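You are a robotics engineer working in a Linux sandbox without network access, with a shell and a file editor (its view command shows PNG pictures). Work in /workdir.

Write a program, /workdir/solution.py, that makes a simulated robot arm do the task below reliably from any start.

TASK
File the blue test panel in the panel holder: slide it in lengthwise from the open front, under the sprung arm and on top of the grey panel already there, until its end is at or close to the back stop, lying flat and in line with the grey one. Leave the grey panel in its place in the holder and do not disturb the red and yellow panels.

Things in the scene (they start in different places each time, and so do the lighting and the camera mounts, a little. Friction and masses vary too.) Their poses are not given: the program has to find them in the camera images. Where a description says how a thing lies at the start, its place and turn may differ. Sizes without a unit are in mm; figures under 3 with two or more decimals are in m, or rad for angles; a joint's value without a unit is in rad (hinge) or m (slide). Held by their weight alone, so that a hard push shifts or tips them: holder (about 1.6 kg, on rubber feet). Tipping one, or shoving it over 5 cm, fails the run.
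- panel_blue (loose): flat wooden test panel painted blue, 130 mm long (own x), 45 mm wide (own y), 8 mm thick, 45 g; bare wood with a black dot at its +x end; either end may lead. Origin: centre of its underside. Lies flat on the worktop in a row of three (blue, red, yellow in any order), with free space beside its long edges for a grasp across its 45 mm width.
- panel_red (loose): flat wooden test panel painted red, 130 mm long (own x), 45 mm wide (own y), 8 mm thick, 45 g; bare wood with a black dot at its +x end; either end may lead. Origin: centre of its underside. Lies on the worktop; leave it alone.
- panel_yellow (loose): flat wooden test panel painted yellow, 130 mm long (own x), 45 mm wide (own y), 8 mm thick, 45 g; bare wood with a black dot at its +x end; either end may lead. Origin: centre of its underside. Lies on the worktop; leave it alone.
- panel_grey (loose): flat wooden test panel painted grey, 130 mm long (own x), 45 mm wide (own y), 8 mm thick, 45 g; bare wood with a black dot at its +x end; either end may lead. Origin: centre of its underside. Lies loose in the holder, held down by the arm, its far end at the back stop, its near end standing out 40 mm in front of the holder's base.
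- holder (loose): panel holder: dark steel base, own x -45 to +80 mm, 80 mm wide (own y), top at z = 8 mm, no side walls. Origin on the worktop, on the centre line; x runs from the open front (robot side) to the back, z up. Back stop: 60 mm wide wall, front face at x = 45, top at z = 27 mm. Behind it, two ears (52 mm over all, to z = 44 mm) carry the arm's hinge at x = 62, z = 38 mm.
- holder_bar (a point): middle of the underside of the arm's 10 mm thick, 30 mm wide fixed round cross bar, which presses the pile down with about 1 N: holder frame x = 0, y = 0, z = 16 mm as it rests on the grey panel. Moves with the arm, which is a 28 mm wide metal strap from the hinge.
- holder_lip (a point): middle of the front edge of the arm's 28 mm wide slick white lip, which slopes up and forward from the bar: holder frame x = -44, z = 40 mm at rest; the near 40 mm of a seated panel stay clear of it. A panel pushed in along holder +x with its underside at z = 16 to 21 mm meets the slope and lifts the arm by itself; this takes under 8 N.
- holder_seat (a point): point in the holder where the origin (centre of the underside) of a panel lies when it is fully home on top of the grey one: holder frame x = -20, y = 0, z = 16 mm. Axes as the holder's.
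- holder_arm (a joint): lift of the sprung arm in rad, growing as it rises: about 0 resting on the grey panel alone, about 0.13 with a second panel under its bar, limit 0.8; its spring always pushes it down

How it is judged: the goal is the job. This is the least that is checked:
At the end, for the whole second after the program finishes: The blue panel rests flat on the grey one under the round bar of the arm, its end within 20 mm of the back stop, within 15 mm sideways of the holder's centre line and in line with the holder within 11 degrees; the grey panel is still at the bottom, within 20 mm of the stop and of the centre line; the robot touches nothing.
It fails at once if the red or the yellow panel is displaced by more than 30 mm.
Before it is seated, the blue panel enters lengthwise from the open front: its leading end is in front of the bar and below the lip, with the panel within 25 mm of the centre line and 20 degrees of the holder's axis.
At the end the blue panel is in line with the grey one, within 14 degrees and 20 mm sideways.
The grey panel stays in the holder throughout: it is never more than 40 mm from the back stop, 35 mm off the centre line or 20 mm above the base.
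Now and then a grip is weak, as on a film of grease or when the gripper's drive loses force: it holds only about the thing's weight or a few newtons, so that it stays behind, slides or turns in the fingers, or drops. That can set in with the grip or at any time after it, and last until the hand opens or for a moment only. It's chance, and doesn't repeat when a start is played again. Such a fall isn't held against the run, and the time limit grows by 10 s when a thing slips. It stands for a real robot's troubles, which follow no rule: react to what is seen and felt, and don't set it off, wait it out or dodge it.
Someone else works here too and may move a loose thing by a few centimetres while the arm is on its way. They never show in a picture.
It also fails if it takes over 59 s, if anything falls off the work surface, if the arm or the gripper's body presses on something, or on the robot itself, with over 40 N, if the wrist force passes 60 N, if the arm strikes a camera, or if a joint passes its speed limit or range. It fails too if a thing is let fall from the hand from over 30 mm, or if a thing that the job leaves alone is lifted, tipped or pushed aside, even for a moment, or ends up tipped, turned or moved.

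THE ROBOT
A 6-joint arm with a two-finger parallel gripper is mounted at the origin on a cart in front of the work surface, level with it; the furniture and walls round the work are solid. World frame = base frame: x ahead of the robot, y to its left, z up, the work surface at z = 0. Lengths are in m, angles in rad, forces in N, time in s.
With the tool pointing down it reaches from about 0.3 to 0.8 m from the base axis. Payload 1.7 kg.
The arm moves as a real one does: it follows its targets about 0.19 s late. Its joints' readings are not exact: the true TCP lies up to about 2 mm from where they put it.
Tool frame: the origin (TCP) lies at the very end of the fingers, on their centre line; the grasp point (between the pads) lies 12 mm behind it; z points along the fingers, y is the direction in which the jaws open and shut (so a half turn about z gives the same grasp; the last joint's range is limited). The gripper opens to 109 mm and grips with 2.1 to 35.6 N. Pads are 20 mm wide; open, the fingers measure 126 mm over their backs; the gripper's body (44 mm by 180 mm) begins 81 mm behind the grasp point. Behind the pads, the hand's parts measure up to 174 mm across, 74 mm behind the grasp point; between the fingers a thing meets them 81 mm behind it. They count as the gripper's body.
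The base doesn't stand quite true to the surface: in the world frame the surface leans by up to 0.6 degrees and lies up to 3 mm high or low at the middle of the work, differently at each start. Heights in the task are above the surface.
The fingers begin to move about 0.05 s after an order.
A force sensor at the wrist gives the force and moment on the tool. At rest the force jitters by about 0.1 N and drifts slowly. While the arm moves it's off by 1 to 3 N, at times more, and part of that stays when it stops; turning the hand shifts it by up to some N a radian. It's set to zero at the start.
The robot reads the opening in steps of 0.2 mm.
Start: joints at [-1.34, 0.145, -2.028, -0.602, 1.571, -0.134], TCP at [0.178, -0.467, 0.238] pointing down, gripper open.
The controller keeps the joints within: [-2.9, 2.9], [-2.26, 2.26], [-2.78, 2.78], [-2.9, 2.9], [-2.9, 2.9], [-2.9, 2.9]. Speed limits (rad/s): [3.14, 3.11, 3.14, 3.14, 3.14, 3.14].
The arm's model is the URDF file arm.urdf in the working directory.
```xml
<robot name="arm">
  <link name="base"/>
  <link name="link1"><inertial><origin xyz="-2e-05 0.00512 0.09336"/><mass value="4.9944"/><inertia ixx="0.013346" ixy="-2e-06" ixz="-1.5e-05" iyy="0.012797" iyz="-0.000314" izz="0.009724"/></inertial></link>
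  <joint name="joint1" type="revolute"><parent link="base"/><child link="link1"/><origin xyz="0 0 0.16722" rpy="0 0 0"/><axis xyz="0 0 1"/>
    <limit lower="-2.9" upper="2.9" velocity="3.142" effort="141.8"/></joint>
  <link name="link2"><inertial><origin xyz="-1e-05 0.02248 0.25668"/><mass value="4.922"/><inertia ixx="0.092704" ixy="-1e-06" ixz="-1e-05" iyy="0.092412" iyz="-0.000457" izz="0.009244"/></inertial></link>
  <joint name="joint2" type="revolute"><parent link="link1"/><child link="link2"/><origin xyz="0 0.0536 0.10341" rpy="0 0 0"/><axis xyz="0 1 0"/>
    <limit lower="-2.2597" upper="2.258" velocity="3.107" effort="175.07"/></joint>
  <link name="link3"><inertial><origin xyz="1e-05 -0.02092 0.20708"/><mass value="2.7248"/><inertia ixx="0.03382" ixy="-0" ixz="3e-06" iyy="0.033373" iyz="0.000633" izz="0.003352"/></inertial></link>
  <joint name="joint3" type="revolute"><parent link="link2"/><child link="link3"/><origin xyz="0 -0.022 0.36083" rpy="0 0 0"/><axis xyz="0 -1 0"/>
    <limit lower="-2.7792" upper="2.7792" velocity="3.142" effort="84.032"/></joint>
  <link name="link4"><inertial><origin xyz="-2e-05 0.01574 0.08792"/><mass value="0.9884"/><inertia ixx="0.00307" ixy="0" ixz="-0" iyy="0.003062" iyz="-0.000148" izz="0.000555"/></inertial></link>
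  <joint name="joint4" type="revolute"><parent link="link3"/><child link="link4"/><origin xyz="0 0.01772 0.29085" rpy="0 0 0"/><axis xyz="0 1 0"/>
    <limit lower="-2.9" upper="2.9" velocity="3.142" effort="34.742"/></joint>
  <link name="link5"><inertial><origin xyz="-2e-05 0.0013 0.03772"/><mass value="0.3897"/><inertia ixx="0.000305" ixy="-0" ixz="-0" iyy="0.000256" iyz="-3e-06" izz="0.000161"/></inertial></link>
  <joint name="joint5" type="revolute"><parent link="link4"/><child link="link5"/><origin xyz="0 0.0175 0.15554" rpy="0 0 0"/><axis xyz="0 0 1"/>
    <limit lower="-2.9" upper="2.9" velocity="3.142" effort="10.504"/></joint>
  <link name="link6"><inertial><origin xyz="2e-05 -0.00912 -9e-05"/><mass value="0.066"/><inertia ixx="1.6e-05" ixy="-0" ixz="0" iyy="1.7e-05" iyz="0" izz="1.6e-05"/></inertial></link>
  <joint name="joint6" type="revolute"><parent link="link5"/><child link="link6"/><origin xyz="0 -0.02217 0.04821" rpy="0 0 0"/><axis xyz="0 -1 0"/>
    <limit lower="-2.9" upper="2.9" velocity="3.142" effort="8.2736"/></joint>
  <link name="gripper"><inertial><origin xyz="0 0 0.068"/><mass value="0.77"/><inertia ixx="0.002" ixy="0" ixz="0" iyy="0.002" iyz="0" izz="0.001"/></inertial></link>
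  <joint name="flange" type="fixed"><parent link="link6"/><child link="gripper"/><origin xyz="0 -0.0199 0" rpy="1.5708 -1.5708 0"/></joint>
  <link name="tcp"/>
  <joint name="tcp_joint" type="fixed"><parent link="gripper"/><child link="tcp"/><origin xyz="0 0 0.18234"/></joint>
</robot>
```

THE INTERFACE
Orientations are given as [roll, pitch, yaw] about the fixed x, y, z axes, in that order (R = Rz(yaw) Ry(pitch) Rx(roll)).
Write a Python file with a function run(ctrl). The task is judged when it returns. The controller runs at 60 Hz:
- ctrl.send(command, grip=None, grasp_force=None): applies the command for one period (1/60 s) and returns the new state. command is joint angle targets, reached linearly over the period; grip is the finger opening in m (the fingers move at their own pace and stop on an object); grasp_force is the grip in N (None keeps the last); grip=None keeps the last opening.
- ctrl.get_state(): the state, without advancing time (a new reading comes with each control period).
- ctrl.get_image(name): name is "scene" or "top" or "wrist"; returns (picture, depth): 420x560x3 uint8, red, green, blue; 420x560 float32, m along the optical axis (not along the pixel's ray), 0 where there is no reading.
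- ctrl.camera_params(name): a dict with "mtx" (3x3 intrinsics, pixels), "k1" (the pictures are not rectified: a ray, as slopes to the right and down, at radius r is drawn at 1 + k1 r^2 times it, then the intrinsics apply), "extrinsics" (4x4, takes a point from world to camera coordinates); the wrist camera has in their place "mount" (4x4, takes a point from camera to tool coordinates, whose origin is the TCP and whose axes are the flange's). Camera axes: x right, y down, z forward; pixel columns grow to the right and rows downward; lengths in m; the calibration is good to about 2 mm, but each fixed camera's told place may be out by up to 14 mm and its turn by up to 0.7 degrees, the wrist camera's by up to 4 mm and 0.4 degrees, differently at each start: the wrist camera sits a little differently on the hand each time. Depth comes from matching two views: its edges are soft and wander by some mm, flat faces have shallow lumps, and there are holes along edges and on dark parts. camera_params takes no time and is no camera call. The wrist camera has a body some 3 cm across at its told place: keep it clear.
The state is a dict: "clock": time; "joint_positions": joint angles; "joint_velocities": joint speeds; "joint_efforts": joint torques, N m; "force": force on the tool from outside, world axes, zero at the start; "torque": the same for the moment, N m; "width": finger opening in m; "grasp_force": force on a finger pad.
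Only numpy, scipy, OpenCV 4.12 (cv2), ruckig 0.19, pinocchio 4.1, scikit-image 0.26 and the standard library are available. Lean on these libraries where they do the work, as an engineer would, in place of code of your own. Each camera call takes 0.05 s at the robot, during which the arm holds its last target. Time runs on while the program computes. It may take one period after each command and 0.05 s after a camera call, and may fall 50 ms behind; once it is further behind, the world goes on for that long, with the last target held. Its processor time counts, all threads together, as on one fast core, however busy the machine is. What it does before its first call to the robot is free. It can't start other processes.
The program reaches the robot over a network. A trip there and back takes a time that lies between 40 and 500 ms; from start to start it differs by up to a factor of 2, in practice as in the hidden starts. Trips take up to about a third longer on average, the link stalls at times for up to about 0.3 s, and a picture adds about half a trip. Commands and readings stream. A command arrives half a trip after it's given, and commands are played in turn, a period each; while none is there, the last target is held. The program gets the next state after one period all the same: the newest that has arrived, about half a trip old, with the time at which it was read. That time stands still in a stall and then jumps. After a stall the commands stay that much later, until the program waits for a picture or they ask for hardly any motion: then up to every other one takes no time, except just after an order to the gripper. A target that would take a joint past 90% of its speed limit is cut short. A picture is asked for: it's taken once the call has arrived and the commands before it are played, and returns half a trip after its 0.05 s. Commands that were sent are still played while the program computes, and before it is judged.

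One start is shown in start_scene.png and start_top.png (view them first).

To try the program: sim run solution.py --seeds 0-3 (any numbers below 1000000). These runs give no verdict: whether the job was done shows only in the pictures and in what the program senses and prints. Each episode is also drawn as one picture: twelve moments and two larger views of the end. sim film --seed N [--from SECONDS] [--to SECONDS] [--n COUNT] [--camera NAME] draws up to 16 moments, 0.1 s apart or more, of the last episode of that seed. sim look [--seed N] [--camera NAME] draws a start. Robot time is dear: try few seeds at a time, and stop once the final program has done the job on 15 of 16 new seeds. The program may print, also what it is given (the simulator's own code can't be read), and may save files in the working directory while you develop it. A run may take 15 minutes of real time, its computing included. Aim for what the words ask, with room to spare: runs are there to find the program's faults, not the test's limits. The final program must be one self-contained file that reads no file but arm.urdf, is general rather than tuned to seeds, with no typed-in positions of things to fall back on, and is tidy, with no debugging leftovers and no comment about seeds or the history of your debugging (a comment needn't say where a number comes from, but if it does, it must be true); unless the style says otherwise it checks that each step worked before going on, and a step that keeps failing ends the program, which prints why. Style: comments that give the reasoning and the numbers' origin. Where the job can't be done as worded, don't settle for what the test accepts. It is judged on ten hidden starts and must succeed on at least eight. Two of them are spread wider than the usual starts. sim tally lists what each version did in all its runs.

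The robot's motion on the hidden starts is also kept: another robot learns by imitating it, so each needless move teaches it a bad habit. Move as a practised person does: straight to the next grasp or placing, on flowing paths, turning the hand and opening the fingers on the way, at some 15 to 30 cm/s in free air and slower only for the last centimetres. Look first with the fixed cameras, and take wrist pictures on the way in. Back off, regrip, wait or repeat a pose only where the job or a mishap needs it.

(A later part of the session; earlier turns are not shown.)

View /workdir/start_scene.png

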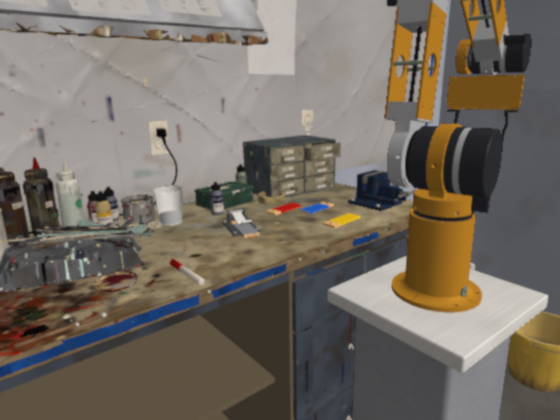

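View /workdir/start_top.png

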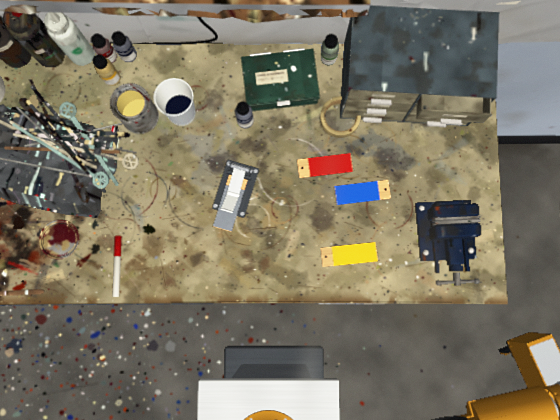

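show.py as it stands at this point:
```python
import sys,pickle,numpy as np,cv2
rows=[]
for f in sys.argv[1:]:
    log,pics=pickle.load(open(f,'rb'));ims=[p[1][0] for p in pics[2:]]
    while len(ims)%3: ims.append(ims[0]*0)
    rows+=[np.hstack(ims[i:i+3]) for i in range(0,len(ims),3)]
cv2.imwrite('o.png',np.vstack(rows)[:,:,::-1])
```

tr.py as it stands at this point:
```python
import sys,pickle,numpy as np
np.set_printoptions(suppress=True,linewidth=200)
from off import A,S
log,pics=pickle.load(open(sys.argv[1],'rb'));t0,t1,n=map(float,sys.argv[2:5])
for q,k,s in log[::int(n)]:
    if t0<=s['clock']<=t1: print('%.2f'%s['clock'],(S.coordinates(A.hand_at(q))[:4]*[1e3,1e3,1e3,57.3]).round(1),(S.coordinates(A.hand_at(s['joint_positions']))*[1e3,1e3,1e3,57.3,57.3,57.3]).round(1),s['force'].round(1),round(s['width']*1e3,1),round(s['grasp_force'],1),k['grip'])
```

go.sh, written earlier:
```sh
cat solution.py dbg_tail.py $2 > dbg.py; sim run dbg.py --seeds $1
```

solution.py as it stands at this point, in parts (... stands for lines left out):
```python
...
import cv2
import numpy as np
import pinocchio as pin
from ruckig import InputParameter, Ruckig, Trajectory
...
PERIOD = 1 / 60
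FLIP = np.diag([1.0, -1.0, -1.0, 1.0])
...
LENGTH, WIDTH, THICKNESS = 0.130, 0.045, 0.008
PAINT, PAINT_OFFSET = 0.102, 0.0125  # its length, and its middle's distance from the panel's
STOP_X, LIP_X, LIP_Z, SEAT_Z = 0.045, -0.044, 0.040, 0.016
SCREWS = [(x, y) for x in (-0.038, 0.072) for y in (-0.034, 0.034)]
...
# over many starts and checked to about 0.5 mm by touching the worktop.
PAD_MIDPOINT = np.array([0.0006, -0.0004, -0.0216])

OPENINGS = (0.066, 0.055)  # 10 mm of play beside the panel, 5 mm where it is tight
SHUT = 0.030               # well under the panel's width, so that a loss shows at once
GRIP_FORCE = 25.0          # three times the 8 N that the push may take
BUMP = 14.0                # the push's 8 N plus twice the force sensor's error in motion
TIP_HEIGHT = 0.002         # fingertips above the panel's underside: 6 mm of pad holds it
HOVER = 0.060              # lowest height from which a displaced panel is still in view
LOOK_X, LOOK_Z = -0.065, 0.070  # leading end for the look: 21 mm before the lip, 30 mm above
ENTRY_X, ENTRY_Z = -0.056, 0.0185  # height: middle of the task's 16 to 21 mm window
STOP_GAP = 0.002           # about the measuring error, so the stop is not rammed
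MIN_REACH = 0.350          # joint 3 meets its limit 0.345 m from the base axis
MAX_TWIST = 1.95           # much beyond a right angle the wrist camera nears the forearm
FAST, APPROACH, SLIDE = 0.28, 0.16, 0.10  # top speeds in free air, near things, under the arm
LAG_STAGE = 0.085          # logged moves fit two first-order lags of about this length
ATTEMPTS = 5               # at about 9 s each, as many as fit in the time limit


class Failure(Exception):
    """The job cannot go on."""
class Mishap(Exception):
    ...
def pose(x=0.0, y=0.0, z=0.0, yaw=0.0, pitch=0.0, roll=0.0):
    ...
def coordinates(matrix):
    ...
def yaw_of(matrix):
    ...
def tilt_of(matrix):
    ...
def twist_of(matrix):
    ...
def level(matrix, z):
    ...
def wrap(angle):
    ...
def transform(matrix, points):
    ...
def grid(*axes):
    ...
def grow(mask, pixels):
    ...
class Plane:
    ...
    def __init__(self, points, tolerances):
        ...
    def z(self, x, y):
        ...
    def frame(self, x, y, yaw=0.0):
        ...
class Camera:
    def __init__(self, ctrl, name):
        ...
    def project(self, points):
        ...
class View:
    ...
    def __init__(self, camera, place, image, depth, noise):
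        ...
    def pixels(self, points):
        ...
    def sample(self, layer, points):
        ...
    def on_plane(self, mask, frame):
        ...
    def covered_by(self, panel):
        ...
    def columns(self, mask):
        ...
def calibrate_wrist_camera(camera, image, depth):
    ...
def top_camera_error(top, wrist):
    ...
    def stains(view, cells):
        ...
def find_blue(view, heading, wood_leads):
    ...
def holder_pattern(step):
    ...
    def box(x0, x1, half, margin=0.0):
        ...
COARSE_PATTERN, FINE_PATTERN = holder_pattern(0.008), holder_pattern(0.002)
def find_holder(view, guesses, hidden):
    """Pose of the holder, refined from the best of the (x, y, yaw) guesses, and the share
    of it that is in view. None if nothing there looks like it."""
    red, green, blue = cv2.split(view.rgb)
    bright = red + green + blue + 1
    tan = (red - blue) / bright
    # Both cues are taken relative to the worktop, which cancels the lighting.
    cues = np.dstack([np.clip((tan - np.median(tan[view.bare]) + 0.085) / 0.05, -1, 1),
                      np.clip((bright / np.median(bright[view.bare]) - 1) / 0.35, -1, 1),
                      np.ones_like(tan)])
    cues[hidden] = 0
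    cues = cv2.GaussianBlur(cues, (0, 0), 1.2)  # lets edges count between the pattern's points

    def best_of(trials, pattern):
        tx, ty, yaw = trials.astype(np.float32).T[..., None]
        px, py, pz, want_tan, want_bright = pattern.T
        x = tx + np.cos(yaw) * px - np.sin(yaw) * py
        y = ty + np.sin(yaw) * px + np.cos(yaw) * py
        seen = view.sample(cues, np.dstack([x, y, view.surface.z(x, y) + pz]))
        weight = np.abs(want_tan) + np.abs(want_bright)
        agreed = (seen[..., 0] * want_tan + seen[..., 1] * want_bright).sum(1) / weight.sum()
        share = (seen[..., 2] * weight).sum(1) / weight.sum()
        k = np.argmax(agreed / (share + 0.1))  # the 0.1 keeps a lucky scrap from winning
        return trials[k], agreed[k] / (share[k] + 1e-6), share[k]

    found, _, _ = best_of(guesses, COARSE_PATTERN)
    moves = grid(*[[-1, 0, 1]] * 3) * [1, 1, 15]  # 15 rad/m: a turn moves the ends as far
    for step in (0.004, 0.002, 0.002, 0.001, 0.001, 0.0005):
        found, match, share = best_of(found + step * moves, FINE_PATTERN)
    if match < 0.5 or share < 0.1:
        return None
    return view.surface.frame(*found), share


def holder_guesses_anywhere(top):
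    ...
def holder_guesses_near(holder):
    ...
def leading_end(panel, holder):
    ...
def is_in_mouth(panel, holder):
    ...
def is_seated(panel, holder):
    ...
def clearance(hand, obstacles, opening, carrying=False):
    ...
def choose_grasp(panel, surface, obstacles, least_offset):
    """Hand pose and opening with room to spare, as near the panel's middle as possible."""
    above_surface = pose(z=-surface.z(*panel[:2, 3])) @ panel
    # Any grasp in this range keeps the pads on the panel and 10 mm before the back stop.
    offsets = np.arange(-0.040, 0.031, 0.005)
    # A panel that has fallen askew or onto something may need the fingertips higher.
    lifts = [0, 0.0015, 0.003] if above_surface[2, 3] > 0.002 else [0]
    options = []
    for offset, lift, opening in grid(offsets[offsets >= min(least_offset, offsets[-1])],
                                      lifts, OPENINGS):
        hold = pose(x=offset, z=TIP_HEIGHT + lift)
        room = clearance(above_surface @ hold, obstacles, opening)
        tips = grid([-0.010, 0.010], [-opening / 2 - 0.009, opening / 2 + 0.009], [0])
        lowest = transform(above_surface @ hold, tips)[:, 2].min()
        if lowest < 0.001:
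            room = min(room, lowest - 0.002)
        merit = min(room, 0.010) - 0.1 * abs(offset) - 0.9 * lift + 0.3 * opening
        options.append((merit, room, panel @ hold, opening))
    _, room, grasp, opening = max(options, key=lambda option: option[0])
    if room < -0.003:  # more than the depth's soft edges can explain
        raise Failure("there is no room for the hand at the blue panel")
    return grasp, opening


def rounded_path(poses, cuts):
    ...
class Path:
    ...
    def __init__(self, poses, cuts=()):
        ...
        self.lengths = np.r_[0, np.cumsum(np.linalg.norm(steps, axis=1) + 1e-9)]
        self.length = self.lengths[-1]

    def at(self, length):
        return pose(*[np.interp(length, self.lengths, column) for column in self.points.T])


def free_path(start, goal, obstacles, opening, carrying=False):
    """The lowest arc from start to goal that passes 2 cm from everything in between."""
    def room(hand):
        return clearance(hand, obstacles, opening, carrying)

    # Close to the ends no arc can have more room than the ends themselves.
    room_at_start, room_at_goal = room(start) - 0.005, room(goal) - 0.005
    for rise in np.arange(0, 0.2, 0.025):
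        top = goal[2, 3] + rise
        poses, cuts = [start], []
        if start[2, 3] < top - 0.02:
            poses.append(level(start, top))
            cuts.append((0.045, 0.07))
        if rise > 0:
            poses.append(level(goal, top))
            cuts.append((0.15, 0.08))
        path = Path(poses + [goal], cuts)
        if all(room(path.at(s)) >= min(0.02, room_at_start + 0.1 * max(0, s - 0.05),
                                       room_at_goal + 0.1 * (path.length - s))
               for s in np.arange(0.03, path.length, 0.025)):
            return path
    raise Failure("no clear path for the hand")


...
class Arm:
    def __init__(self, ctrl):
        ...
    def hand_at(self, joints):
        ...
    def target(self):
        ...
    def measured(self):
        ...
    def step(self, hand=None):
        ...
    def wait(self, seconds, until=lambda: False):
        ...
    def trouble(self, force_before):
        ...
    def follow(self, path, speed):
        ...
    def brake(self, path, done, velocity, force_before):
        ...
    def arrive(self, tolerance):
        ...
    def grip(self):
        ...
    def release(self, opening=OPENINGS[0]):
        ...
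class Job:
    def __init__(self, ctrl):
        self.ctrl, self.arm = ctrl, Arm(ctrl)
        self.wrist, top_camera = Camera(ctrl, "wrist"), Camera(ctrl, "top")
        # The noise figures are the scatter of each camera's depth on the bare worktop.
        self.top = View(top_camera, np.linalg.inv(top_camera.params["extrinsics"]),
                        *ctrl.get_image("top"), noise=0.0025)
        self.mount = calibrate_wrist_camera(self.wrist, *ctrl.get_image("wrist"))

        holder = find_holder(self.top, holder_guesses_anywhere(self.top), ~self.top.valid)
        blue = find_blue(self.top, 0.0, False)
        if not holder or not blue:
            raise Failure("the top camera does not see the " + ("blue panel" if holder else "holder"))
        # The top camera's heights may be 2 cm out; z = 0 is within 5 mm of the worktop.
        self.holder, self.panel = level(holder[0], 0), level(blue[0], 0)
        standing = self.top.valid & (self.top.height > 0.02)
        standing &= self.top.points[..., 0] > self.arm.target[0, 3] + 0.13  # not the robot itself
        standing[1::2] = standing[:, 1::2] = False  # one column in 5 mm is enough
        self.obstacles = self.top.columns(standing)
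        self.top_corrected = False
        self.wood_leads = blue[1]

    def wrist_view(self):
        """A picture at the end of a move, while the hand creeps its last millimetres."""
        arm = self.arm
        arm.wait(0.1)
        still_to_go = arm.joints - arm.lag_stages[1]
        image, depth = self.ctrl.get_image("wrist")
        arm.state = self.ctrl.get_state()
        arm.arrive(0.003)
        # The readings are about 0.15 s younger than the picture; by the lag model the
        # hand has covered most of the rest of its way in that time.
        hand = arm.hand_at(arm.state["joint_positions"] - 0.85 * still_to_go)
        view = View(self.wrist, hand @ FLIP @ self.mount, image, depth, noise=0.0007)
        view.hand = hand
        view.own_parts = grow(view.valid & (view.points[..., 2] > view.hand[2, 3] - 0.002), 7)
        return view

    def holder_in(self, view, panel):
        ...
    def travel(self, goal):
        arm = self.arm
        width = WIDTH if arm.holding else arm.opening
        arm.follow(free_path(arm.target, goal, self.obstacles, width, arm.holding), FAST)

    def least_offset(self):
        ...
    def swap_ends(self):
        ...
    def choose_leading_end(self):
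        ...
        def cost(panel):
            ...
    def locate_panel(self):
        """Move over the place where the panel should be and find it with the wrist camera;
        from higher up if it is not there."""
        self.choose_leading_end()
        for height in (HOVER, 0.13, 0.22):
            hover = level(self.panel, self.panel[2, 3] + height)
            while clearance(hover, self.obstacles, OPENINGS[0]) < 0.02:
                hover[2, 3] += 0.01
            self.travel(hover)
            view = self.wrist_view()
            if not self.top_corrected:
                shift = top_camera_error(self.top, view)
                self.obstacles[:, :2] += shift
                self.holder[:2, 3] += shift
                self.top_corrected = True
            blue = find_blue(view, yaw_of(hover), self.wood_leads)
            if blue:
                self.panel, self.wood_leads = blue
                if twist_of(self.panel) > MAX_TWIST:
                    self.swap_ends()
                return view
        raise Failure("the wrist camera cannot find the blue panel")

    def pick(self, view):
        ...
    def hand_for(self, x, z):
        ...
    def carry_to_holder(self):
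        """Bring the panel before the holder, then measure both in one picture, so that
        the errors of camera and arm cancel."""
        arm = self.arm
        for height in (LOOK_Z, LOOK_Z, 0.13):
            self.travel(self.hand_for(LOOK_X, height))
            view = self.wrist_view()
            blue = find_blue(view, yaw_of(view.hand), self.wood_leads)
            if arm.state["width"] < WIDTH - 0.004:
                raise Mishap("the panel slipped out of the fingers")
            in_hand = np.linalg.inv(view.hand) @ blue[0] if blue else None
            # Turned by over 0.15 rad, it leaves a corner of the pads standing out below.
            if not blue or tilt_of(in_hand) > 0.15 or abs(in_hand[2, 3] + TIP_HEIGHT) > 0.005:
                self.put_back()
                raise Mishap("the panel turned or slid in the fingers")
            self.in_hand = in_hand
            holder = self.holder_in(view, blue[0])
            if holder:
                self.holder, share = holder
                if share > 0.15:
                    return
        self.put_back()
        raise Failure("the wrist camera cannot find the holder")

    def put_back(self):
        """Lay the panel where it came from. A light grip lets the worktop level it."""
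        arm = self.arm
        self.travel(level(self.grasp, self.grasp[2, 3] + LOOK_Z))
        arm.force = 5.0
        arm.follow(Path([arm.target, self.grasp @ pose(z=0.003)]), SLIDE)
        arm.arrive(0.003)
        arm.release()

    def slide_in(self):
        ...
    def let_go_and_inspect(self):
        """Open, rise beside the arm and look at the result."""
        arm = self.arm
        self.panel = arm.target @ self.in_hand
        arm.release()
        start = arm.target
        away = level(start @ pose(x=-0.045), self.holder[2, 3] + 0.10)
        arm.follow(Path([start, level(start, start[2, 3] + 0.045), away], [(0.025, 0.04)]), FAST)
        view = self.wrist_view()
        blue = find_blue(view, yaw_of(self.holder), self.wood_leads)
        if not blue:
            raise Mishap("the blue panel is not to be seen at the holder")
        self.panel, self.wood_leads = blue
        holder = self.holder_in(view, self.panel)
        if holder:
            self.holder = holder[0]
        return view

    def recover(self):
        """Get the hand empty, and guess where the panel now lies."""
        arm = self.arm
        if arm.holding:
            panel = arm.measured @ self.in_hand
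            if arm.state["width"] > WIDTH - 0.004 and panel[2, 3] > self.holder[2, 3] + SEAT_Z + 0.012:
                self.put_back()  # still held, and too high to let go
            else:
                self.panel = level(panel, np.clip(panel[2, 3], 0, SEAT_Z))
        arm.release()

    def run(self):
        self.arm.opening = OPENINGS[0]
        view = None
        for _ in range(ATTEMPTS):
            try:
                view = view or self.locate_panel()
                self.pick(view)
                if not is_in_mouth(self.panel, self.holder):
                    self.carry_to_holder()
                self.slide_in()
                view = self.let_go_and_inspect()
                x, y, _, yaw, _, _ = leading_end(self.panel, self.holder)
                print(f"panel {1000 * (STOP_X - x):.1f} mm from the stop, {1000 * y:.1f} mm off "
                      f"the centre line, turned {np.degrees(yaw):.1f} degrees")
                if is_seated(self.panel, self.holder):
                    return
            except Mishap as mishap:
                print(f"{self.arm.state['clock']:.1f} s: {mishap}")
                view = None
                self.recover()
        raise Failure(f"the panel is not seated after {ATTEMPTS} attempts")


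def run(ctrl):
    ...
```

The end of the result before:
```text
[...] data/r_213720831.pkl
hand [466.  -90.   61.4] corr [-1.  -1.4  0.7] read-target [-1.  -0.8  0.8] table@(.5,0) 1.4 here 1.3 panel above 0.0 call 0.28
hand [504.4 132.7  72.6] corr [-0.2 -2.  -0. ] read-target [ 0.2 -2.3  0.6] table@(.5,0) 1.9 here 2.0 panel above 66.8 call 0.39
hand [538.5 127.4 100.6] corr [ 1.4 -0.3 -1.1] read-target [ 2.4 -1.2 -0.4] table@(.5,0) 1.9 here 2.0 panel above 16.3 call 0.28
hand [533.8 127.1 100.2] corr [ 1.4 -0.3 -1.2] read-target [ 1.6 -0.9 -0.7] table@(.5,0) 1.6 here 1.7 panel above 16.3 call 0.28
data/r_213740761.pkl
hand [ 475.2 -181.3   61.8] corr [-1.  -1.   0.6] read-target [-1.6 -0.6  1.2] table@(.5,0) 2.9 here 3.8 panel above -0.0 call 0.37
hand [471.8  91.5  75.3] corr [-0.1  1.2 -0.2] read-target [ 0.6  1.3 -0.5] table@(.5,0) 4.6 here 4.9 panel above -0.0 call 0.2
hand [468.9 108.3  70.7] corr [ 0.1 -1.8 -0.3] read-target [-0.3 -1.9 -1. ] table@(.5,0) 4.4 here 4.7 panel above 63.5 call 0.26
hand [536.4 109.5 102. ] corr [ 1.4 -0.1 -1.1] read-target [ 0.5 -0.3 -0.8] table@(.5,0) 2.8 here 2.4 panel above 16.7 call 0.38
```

```bash
cd /workdir; python - <<'E'
s=open('solution.py').read()
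def R(a,b):
    global s
    assert s.count(a)==1,a; s=s.replace(a,b)
R("TIP_HEIGHT = 0.002         # fingertips above the panel's underside: 6 mm of pad holds it","TIP_HEIGHT = 0.0015        # fingertips above the panel's underside; the arm stops ~1 mm short")
R("-0.056, 0.0185  # height: middle of the task's 16 to 21 mm window","-0.056, 0.018  # height: just under the middle of the 16 to 21 mm window")
R("0.28, 0.16, 0.10","0.28, 0.16, 0.12")
R('''        lowest = transform(above_surface @ hold, tips)[:, 2].min()
        if lowest < 0.001:
            room = min(room, lowest - 0.002)
''','''        x, y, z = transform(panel @ hold, tips).T
        lowest = np.min(z - surface.z(x, y))
        if lowest < 0.001:  # the worktop is not among the obstacles
            room = min(room, lowest - 0.002)
''')
R('''        return pose(*[np.interp(length, self.lengths, column) for column in self.points.T])
''','''        hand = pose(*[np.interp(length, self.lengths, column) for column in self.points.T])
        hand[:2, 3] *= max(1.0, MIN_REACH / np.linalg.norm(hand[:2, 3]))  # bend round the base
        return hand
''')
R('''def free_path(start, goal, obstacles, opening, carrying=False):
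    """The lowest arc from start to goal that passes 2 cm from everything in between."""''','''def free_path(start, goal, obstacles, margin, opening, carrying):
    """The lowest arc from start to goal that keeps the margin from everything in between."""''')
R("min(0.02, room_at_start","min(margin, room_at_start")
R("self.obstacles, width, arm.holding), FAST)","self.obstacles, self.margin, width, arm.holding),\n                   FAST)")
R("OPENINGS[0]) < 0.02:","OPENINGS[0]) < self.margin:")
R('''    def wrist_view(self):
        """A picture at the end of a move, while the hand creeps its last millimetres."""
        arm = self.arm
        arm.wait(0.1)
''','''    @property
    def margin(self):
        """Room to keep from obstacles; more while the top camera's error is unknown."""
        return 0.02 if self.top_corrected else 0.03

    def wrist_view(self, settled):
        """A picture at the end of a move, normally while the hand creeps its last millimetres.
        After a short move friction makes that creep hard to predict, so it must have settled."""
        arm = self.arm
        arm.wait(0.45 if settled else 0.1)
''')
R('''            view = self.wrist_view()
            if not self.top_corrected:''','''            view = self.wrist_view(settled=self.top_corrected)
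            if not self.top_corrected:''')
a=s.index("        for height in (LOOK_Z, LOOK_Z");b=s.index("    def put_back")
s=s[:a]+'''        for look, height in enumerate((LOOK_Z, LOOK_Z, 0.13)):
            self.travel(self.hand_for(LOOK_X, height))
            view = self.wrist_view(settled=look > 0)
            blue = find_blue(view, yaw_of(view.hand), self.wood_leads)
            if not blue or arm.state["width"] < WIDTH - 0.004:
                raise Mishap("the panel is no longer seen in the fingers")
            self.in_hand = np.linalg.inv(view.hand) @ blue[0]
            # The pads must still hold it, and not stand out below it, where the grey one is.
            if tilt_of(self.in_hand) > 0.1 or not -0.0065 < self.in_hand[2, 3] < 0.0005:
                raise Mishap("the panel turned or slid in the fingers")
            holder = self.holder_in(view, blue[0])
            if holder:
                # A holder that has been moved is partly hidden or out of view: look again.
                moved = np.linalg.norm((holder - self.holder)[:2, 3])
                self.holder = holder
                if moved < 0.015:
                    return
        raise Failure("the wrist camera cannot fix the holder's place")

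'''+s[b:]
R('''        arm.arrive(0.003)
        arm.release()
''','''        arm.arrive(0.003)
''')
R('''        view = self.wrist_view()
        blue = find_blue(view, yaw_of(self.holder)''','''        view = self.wrist_view(settled=True)
        blue = find_blue(view, yaw_of(self.holder)''')
R('''        if holder:
            self.holder = holder[0]
''','''        if holder is not None:
            self.holder = holder
''')
R("            if holder:\n","            if holder is not None:\n")
R('''        if not holder or not blue:
            raise Failure("the top camera does not see the " + ("blue panel" if holder else "holder"))
''','''        if holder is None or not blue:
            raise Failure("the top camera does not see the " + ("holder" if blue else "blue panel"))
''')
R("level(holder[0], 0)","level(holder, 0)")
R('''refined from the best of the (x, y, yaw) guesses, and the share
    of it that is in view. None if nothing there looks like it."""''','''refined from the best of the (x, y, yaw) guesses.
    None if nothing there looks like it."""''')
R("    return view.surface.frame(*found), share\n","    return view.surface.frame(*found)\n")
a=s.index("        if arm.holding:\n            panel = arm.measured");b=s.index("    def run(self)")
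s=s[:a]+'''        if arm.holding:
            try:
                too_high = arm.measured[2, 3] > self.holder[2, 3] + SEAT_Z + 0.012
                if too_high and arm.state["width"] > WIDTH - 0.004:
                    self.put_back()
            except Mishap as mishap:
                print(f"while laying it down: {mishap}")
            self.panel = level(arm.measured @ self.in_hand, self.holder[2, 3])
        arm.release()

'''+s[b:]
R("        self.wood_leads = blue[1]\n","        self.wood_leads = blue[1]\n        self.grasp = self.in_hand = None  # hand pose at the pick; panel pose in the hand\n")
open('solution.py','w').write(s)
E
cat > f_put.py <<'E'

_carry=Job.carry_to_holder; FAULT={'n':0}
def carry(self):
    _carry(self)
    if not FAULT['n']:
        FAULT['n']=1
        a=self.arm; s0=a.target
        # inner reach check, clear of the holder
        p=pose(.33,-.02,.07); a.follow(Path([s0,p]),.2); a.wait(.4); print('inner',_c(a.measured),a.joints.round(2),a.state['joint_efforts'].round(1))
        a.follow(Path([a.target,pose(.33,-.02,.022)]),.1); a.wait(.4); print('inner',_c(a.measured),a.joints.round(2),a.state['joint_efforts'].round(1)); a.follow(Path([a.target,p]),.1)
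        raise Mishap('injected')
Job.carry_to_holder=carry
E
sed -i 's/^SHARE=.*/SHARE=.25/' f_drop.py
sh go.sh 19 f_put.py | cut -c1-170; sh go.sh 9 f_slide.py | cut -c1-170; sh go.sh 0,20,23 f_drop.py | cut -c1-170
```

```text
seed 19: ran (31.92 s, 0.52 s of it while the program computed)
  peaks (forces smoothed over 0.04 s; joint_speed as a share of its limit): {'wrist_N': 5.01, 'joint_speed': 0.28}
  printed:
      locate_panel 0.00-3.77 dF=2.6 ([546.3, -283.4, 1.3, 13.4, -0.7, -0.2], False, 'holder', [608.9, 212.3, 0.0, -14.6])
      pick 3.77-5.34 dF=1.9 ([-5.0, 0.0, -1.5], 0.04446, 25.0, 3.8)
    6.1 s: the panel slipped out of the fingers
      locate_panel 6.53-8.10 dF=2.4 ([544.9, -283.2, 0.9, 13.1, -0.5, -0.0], False, 'holder', [608.9, 212.3, 0.0, -14.6])
      pick 8.10-9.42 dF=1.2 ([-5.0, -0.0, -1.5], 0.04446, 25.0, 3.5)
      carry_to_holder 9.42-12.55 dF=4.2 ([-5.3, 0.5, -2.7, -0.0, -0.6, 0.1], [610.4, 214.8, 3.5, -15.0, -0.7, 0.2])
    inner [349.8, -19.8, 70.3, -0.0, -0.0, -0.0] [-0.25  0.53 -2.76 -1.72  1.57 -0.25] [-4.4 -8.6 -2.1 -5.7 -0.5 -0.6]
    inner [346.4, -20.4, 25.3, 0.0, 0.5, 0.1] [-0.25  0.87 -2.76 -2.06  1.57 -0.25] [ -5.4 -25.6   0.7  -5.6  -0.6  -0.6]
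    17.2 s: injected
      locate_panel 20.45-21.98 dF=1.4 ([544.3, -282.8, 1.2, 13.1, -0.6, -0.0], False, 'holder', [610.4, 214.8, 3.5, -15.0])
      pick 21.98-23.30 dF=1.5 ([-5.0, 0.0, -1.5], 0.04522, 0.2, 3.7)
      carry_to_holder 23.30-26.43 dF=4.5 ([-4.8, 0.4, -2.7, -0.1, 0.1, -0.1], [610.9, 213.8, 3.6, -15.5, -0.7, 0.2])
      slide_in 26.43-28.43 dF=5.8 
      let_go_and_inspect 28.43-30.41 dF=3.1 ([-21.7, 0.1, 16.5, -0.2, 0.0, 0.0], [610.9, 213.8, 4.8, -15.0, -0.8, 0.3])
    panel 1.7 mm from the stop, -0.2 mm off the centre line, turned -0.2 degrees
    done: the blue panel is filed
    data/r_213868714.pkl
seed 19 drawn, picture: /workdir/pics/film_51_19.png
1 run
seed 9: ran (19.56 s, 0.68 s of it while the program computed)
  peaks (forces smoothed over 0.04 s; joint_speed as a share of its limit): {'wrist_N': 6.64, 'joint_speed': 0.17}; upsets: ['panel_blue was moved 22 mm at 2.5 s']
  printed:
      locate_panel 0.00-3.53 dF=2.3 ([521.2, -222.6, 3.0, -64.8, -0.6, -0.5], False, 'holder', [629.2, 154.9, 0.0, 9.0])
      pick 3.53-4.90 dF=1.6 ([0.0, -0.0, -1.5], 0.04446, 25.3, 5.6)
      carry_to_holder 4.90-9.18 dF=5.0 ([-1.8, 0.5, -3.1, 0.1, -0.1, -0.4], [627.2, 157.8, 1.6, 9.3, 0.0, -0.4])
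      slide_in 9.18-11.11 dF=2.2 
      let_go_and_inspect 11.11-13.16 dF=2.2 ([-80.6, 0.6, 16.4, -0.7, 0.0, 0.0], [626.7, 157.8, 1.4, 10.2, 0.0, -0.4])
    panel 60.6 mm from the stop, -0.1 mm off the centre line, turned -0.7 degrees
      pick 13.16-14.82 dF=2.2 ([0.0, 0.0, -1.5], 0.04655, 0.4, 20.3)
      slide_in 14.82-15.94 dF=10.3 
      let_go_and_inspect 15.94-18.06 dF=2.9 ([-23.2, 0.8, 16.4, 0.3, 0.0, 0.0], [626.7, 157.3, 1.4, 10.2, -0.0, -0.4])
    panel 3.2 mm from the stop, 1.1 mm off the centre line, turned 0.3 degrees
    done: the blue panel is filed
    data/r_213884480.pkl
seed 9 drawn, picture: /workdir/pics/film_52_9.png
1 run
seed 0: ran (17.17 s, 0.52 s of it while the program computed)
  peaks (forces smoothed over 0.04 s; joint_speed as a share of its limit): {'wrist_N': 4.54, 'joint_speed': 0.24}
  printed:
      locate_panel 0.00-3.48 dF=2.8 ([619.8, -281.6, 4.8, -26.1, -0.2, 0.4], False, 'holder', [585.0, 60.2, 0.0, -17.2])
      pick 3.48-4.83 dF=1.8 ([-0.0, 0.0, -1.5], 0.04446, 25.2, 6.5)
    6.2 s: the panel slipped out of the fingers
      locate_panel 6.58-8.10 dF=2.4 ([586.7, -190.4, 8.7, -24.9, 4.4, 0.4], False, 'holder', [585.0, 60.2, 0.0, -17.2])
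      pick 8.10-9.84 dF=1.8 ([0.0, 0.0, -1.5], 0.04446, 25.0, 10.9)
      carry_to_holder 9.84-12.03 dF=3.8 ([-0.1, 0.8, -2.1, 0.1, -0.0, 0.4], [579.5, 60.7, 5.2, -16.3, -0.1, 0.5])
      slide_in 12.03-13.83 dF=8.1 
      let_go_and_inspect 13.83-15.71 dF=3.7 ([-22.8, 1.5, 16.5, -0.3, 0.0, 0.0], [579.5, 60.2, 5.4, -15.9, -0.1, 0.5])
    panel 2.9 mm from the stop, 1.1 mm off the centre line, turned -0.3 degrees
    done: the blue panel is filed
    data/r_213905286.pkl
seed 20: ran (18.79 s, 0.43 s of it while the program computed)
  peaks (forces smoothed over 0.04 s; joint_speed as a share of its limit): {'wrist_N': 5.76, 'joint_speed': 0.19}; upsets: ['panel_blue was moved 26 mm at 2.5 s']
  printed:
      locate_panel 0.00-3.84 dF=2.2 ([537.4, -253.9, 3.1, -5.6, -0.3, -0.5], True, 'holder', [622.5, 157.2, 0.0, 1.7])
      pick 3.84-5.31 dF=2.2 ([0.0, 0.0, -1.5], 0.04465, 25.2, 5.2)
    6.8 s: the panel slipped out of the fingers
      locate_panel 7.42-9.26 dF=1.9 ([529.0, -162.1, 11.0, -7.6, -0.2, -0.4], True, 'holder', [622.5, 157.2, 0.0, 1.7])
      pick 9.26-10.83 dF=1.8 ([0.0, -0.0, -4.5], 0.04522, 0.5, 16.4)
      carry_to_holder 10.83-13.18 dF=4.3 ([-0.4, 0.5, -5.3, 0.1, -0.1, -0.4], [623.0, 159.2, -0.1, 1.3, -0.2, -0.4])
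      slide_in 13.18-15.18 dF=11.8 
      let_go_and_inspect 15.18-17.31 dF=6.6 ([-21.9, 3.6, 16.5, -0.3, 0.0, 0.0], [623.0, 157.2, 1.8, 1.7, -0.3, -0.4])
    panel 1.9 mm from the stop, 3.3 mm off the centre line, turned -0.3 degrees
    done: the blue panel is filed
    data/r_213906774.pkl
seed 23: ran (18.05 s, 0.31 s of it while the program computed)
  peaks (forces smoothed over 0.04 s; joint_speed as a share of its limit): {'wrist_N': 5.75, 'joint_speed': 0.27}; upsets: ['panel_blue was moved 27 mm at 2.4 s']
  printed:
      locate_panel 0.00-3.72 dF=2.1 ([572.1, -52.0, 4.8, -93.3, -0.3, 0.1], False, 'holder', [584.1, 107.7, 0.0, -14.2])
      pick 3.72-5.12 dF=1.3 ([0.0, 0.0, -1.5], 0.04446, 25.0, 7.2)
    6.5 s: the panel slipped out of the fingers
      locate_panel 6.96-8.66 dF=1.9 ([551.8, -8.8, 4.5, -76.1, -0.4, -0.0], False, 'holder', [584.1, 107.7, 0.0, -14.2])
      pick 8.66-10.31 dF=1.4 ([0.0, 0.0, -1.5], 0.04522, 0.1, 6.8)
      carry_to_holder 10.31-12.46 dF=4.6 ([-0.3, 0.5, -1.6, 0.0, -0.5, -0.4], [581.6, 111.2, 4.5, -12.9, -0.4, -0.5])
      slide_in 12.46-14.57 dF=8.5 
      let_go_and_inspect 14.57-16.60 dF=3.3 ([-21.9, 2.4, 16.7, 0.1, 0.0, -0.0], [580.6, 109.2, 4.4, -12.9, -0.3, -0.5])
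    panel 1.9 mm from the stop, 2.5 mm off the centre line, turned 0.1 degrees
    done: the blue panel is filed
    data/r_213905591.pkl
seed 0 drawn, picture: /workdir/pics/film_55_0.png
seed 20 drawn, picture: /workdir/pics/film_55_20.png
seed 23 drawn, picture: /workdir/pics/film_55_23.png
3 run
```

```bash
cd /workdir; python show.py data/r_213906774.pkl data/r_213868714.pkl; python tr.py data/r_213906774.pkl 13.9 15.3 2; python tr.py data/r_213884480.pkl 14.7 16 2 | cut -d']' -f2-
```

View /workdir/o.png

```text
13.93 [515.2 156.4  23.3   1.2] [494.3 153.8  64.8   1.6   0.1  -0. ] [-0.8 -0.  -0.3] 43.7 25.0 0.03
13.97 [519.1 156.5  22.9   1.2] [494.9 154.   61.9   1.6   0.   -0. ] [-0.8 -1.  -0.2] 43.7 25.0 0.03
14.00 [523.1 156.6  22.9   1.2] [495.5 154.2  58.6   1.6   0.   -0. ] [ 0.1 -0.7 -0.5] 43.7 25.0 0.03
14.03 [527.1 156.7  22.8   1.2] [496.  154.3  54.9   1.5   0.1  -0. ] [-0.1 -0.8 -1.6] 43.7 25.0 0.03
14.07 [531.1 156.8  22.8   1.2] [496.5 154.5  51.1   1.5   0.1  -0. ] [-0.3 -0.8 -1. ] 43.7 25.0 0.03
14.10 [535.1 156.9  22.8   1.2] [497.1 154.7  47.2   1.5   0.2  -0. ] [-0.8 -0.4 -1.2] 43.7 25.0 0.03
14.13 [539.1 156.9  22.8   1.2] [497.9 154.8  43.3   1.4   0.2  -0. ] [-0.6 -0.1 -0.9] 43.7 25.0 0.03
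14.17 [543.1 157.   22.8   1.2] [499.  155.   39.5   1.4   0.3  -0. ] [-1.4 -0.6 -0.9] 43.7 25.0 0.03
14.19 [547.1 157.1  22.8   1.2] [500.  155.2  36.8   1.4   0.3  -0. ] [-1.4 -1.5 -0.3] 43.7 25.0 0.03
14.22 [551.1 157.2  22.8   1.2] [501.6 155.5  33.3   1.4   0.3  -0.1] [-1.9 -1.  -0.6] 43.7 25.0 0.03
14.25 [555.1 157.3  22.8   1.2] [503.1 155.8  30.9   1.4   0.4  -0.1] [-1.4 -0.3 -0.9] 43.7 25.0 0.03
14.28 [559.1 157.4  22.8   1.2] [505.4 156.2  28.1   1.4   0.4  -0.1] [-2.1 -0.2 -1.8] 43.7 25.0 0.03
14.32 [563.1 157.5  22.8   1.2] [508.5 156.7  26.2   1.4   0.3  -0.1] [-1.1  0.  -1.1] 43.7 25.0 0.03
14.34 [567.1 157.6  22.7   1.2] [511.3 157.2  25.4   1.4   0.2  -0. ] [-0.2 -0.1 -1.3] 43.7 25.0 0.03
14.38 [571.1 157.7  22.7   1.2] [515.4 157.9  24.9   1.4  -0.    0. ] [-0.2 -0.5 -0.7] 43.7 25.0 0.03
14.41 [575.1 157.8  22.7   1.2] [519.3 158.6  24.3   1.4  -0.2   0. ] [-0.1  0.1 -0.2] 43.7 25.0 0.03
14.47 [579.1 157.8  22.7   1.2] [525.8 159.3  23.5   1.3  -0.2   0. ] [-0.3 -0.8 -0.1] 43.7 25.0 0.03
14.49 [583.1 157.9  22.7   1.2] [528.7 159.5  23.3   1.3  -0.2   0. ] [ 0.   0.2 -0.2] 43.7 25.0 0.03
14.51 [587.  158.   22.7   1.2] [530.7 159.6  23.2   1.3  -0.2   0. ] [-0.5  0.4 -0.6] 43.7 25.0 0.03
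14.54 [590.5 158.1  22.7   1.2] [534.6 159.8  23.1   1.3  -0.2   0. ] [-0.5 -0.5 -1.4] 43.7 25.0 0.03
14.55 [593.7 158.2  22.7   1.2] [535.6 159.8  23.    1.3  -0.3   0. ] [-0.7 -0.5 -1. ] 43.7 25.0 0.03
14.62 [596.4 158.2  22.7   1.2] [544.5 160.1  22.9   1.3  -0.3   0. ] [-2.6 -0.9  0.8] 43.7 25.0 0.03
14.66 [598.5 158.3  22.7   1.2] [548.4 160.2  22.8   1.3  -0.3   0. ] [-3.2 -0.8  2.5] 43.7 25.0 0.03
14.68 [599.8 158.3  22.7   1.2] [550.4 160.3  22.8   1.3  -0.3   0. ] [-3.  -1.5  3.1] 43.7 25.0 0.03
14.71 [600.7 158.3  22.7   1.2] [554.3 160.4  22.7   1.3  -0.3   0. ] [-10.   -0.2   6.6] 43.7 25.0 0.03
14.74 [601.1 158.3  22.7   1.2] [558.3 160.6  22.8   1.3  -0.3   0. ] [-2.4 -1.1  3.4] 43.7 25.0 0.03
14.78 [601.3 158.3  22.7   1.2] [562.6 160.7  23.    1.3  -0.3   0. ] [-1.4 -1.2  0.7] 43.7 25.0 0.03
14.81 [601.3 158.3  22.7   1.2] [566.7 160.8  23.    1.3  -0.4   0. ] [-2.3 -1.2  1. ] 43.7 25.0 0.03
14.84 [601.3 158.3  22.7   1.2] [570.7 160.9  23.    1.3  -0.4   0. ] [-2.7 -0.3  3.2] 43.7 25.0 0.03
14.88 [601.3 158.3  22.7   1.2] [574.8 161.   23.1   1.3  -0.4   0. ] [-2.7 -0.9  2.6] 43.7 25.0 0.03
14.92 [601.3 158.3  22.7   1.2] [579.7 161.2  23.1   1.3  -0.4   0. ] [-2.8 -0.6  2.4] 43.7 25.0 0.03
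14.95 [601.3 158.3  22.7   1.2] [583.4 161.3  23.1   1.3  -0.4   0. ] [-2.4 -1.   3.2] 43.7 25.0 0.03
14.98 [601.3 158.3  22.7   1.2] [586.9 161.3  23.1   1.3  -0.4   0.1] [-2.5 -0.6  2.7] 43.7 25.0 0.03
15.03 [601.3 158.3  22.7   1.2] [590.8 161.4  23.2   1.3  -0.4   0.1] [-1.8 -1.   3.2] 43.7 25.0 0.03
15.06 [601.3 158.3  22.7   1.2] [593.4 161.5  23.2   1.3  -0.4   0.1] [-1.7 -0.5  4.5] 43.7 25.0 0.03
15.08 [601.3 158.3  22.7   1.2] [595.  161.5  23.2   1.3  -0.4   0.1] [-2.2 -0.7  5.1] 43.7 25.0 0.03
15.12 [601.3 158.3  22.7   1.2] [596.8 161.4  23.2   1.3  -0.4   0.1] [-3.2 -0.7  5.1] 43.7 25.0 0.03
15.15 [601.3 158.3  22.7   1.2] [598.1 161.1  23.2   1.3  -0.4   0. ] [-3.  -0.3  5.1] 43.7 25.0 0.03
15.19 [601.3 158.3  22.7   1.2] [599.3 160.9  23.2   1.3  -0.4   0. ] [-2.5 -0.3  4.8] 43.7 25.0 0.066
15.22 [601.3 158.3  22.7   1.2] [600.  160.7  23.2   1.3  -0.3   0. ] [-2.7 -0.2  5.4] 43.7 25.0 0.066
15.24 [601.3 158.3  22.7   1.2] [600.2 160.6  23.2   1.3  -0.3   0. ] [-2.6  0.   5.1] 43.7 25.0 0.066
15.28 [601.3 158.3  22.7   1.2] [600.6 160.4  23.2   1.3  -0.3   0. ] [-2.2  0.3  4.2] 43.7 25.0 0.066
 [547.1 143.2  20.5   9.4   0.1  -0.4] [-0.3  0.1  0. ] 60.6 0.0 0.03
 [547.2 143.2  20.4   9.4   0.   -0.4] [-0.3  0.2 -0.1] 57.4 0.0 0.03
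 [547.3 143.2  20.4   9.4   0.   -0.4] [-0.2  0.1  0.1] 54.0 0.0 0.03
 [547.4 143.2  20.3   9.4  -0.   -0.4] [-0.3  0.3 -0. ] 49.0 0.0 0.03
 [547.4 143.2  20.3   9.4  -0.   -0.4] [-1.2  0.7  0.3] 45.2 0.3 0.03
 [547.4 143.2  20.2   9.4  -0.   -0.4] [-1.7 -0.5  1.5] 44.3 25.0 0.03
 [547.4 143.3  20.2   9.4  -0.   -0.4] [-1.2 -0.7  1.5] 44.3 25.0 0.03
 [547.4 143.3  20.1   9.4  -0.   -0.4] [-1.  -0.7  1.6] 44.3 25.0 0.03
 [547.4 143.4  20.1   9.4  -0.   -0.4] [-0.7 -0.7  1.6] 44.3 25.0 0.03
 [547.4 143.6  20.    9.4  -0.1  -0.4] [-0.6 -0.6  1.8] 44.3 25.0 0.03
 [547.4 143.7  20.    9.5  -0.1  -0.4] [-0.5 -0.4  2. ] 44.3 25.0 0.03
 [547.4 143.8  19.9   9.5  -0.1  -0.4] [-0.4 -0.4  2.2] 44.3 25.0 0.03
 [547.4 143.9  19.9   9.5  -0.1  -0.4] [-0.5 -0.1  2.3] 44.3 25.0 0.03
 [547.3 144.   19.8   9.5  -0.1  -0.4] [ 0.1 -0.3  2.9] 44.3 25.0 0.03
 [547.2 144.1  19.7   9.5  -0.   -0.4] [-0.  -0.4  3.2] 44.3 25.0 0.03
 [547.2 144.1  19.6   9.5  -0.   -0.4] [ 0.  -0.6  3.4] 44.3 25.0 0.03
 [547.3 144.2  19.5   9.5  -0.   -0.4] [-1.7 -0.3  3.4] 44.3 25.0 0.03
 [547.5 144.2  19.5   9.5  -0.1  -0.4] [-1.5  0.1  3. ] 44.3 25.0 0.03
 [548.4 144.4  19.7   9.6  -0.1  -0.4] [-2.9 -0.2  1.9] 44.3 25.0 0.03
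 [549.3 144.6  19.8   9.6  -0.1  -0.4] [-3.3 -0.4  2. ] 44.3 25.0 0.03
 [549.6 144.7  19.8   9.6  -0.1  -0.4] [-3.6 -0.4  2.2] 44.3 25.0 0.03
 [551.1 145.   19.7   9.7  -0.1  -0.4] [-3.7 -0.2  2.7] 44.3 25.0 0.03
 [557.3 145.9  20.    9.9  -0.   -0.4] [-4.2 -0.4  2.1] 44.3 25.0 0.03
 [560.2 146.4  20.1   9.9  -0.   -0.4] [-2.8  0.2  2.3] 44.3 25.0 0.03
 [563.6 146.9  20.3  10.   -0.   -0.4] [-2.   0.6 -1.3] 44.3 25.0 0.03
 [566.2 147.3  20.3  10.   -0.   -0.4] [-1.8  0.5 -0.8] 44.3 25.0 0.03
 [568.  147.6  20.3  10.   -0.   -0.4] [-2.   0.5 -0.7] 44.3 25.0 0.03
 [571.6 148.2  20.3  10.1  -0.   -0.4] [-1.8  0.3 -0.2] 44.3 25.0 0.03
 [577.1 149.1  20.2  10.1  -0.   -0.4] [-1.4 -0.2 -0.5] 44.3 25.0 0.03
 [580.8 149.8  20.1  10.1  -0.   -0.4] [-1.4  0.7 -0.2] 44.3 25.0 0.03
 [585.3 150.6  20.1  10.1  -0.   -0.4] [-1.7 -0.1 -0.6] 44.3 25.0 0.03
 [588.8 151.2  20.   10.2  -0.   -0.4] [-1.6  0.2  0.2] 44.3 25.0 0.03
 [589.6 151.3  20.   10.2  -0.   -0.4] [-1.9 -0.3  0.4] 44.3 25.0 0.03
 [591.2 151.6  20.   10.2  -0.1  -0.4] [-1.9  0.1  0.3] 44.3 25.0 0.03
 [594.2 152.1  20.   10.2  -0.1  -0.4] [-2.  -0.5  0.3] 44.3 25.0 0.03
 [596.1 152.5  20.   10.2  -0.1  -0.4] [-1.6 -0.1  0.9] 44.3 25.0 0.03
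 [598.3 152.8  20.   10.2  -0.1  -0.4] [-1.5 -0.3  0.8] 44.3 25.0 0.03
 [600.  153.2  20.   10.2  -0.1  -0.4] [-1.4 -0.4  0.7] 44.3 25.0 0.03
 [601.  153.3  19.9  10.2  -0.1  -0.4] [-1.3  0.   0.7] 44.3 25.0 0.03
 [602.  153.5  19.9  10.2  -0.   -0.4] [-1.3  0.2  0.3] 44.3 25.0 0.066
```

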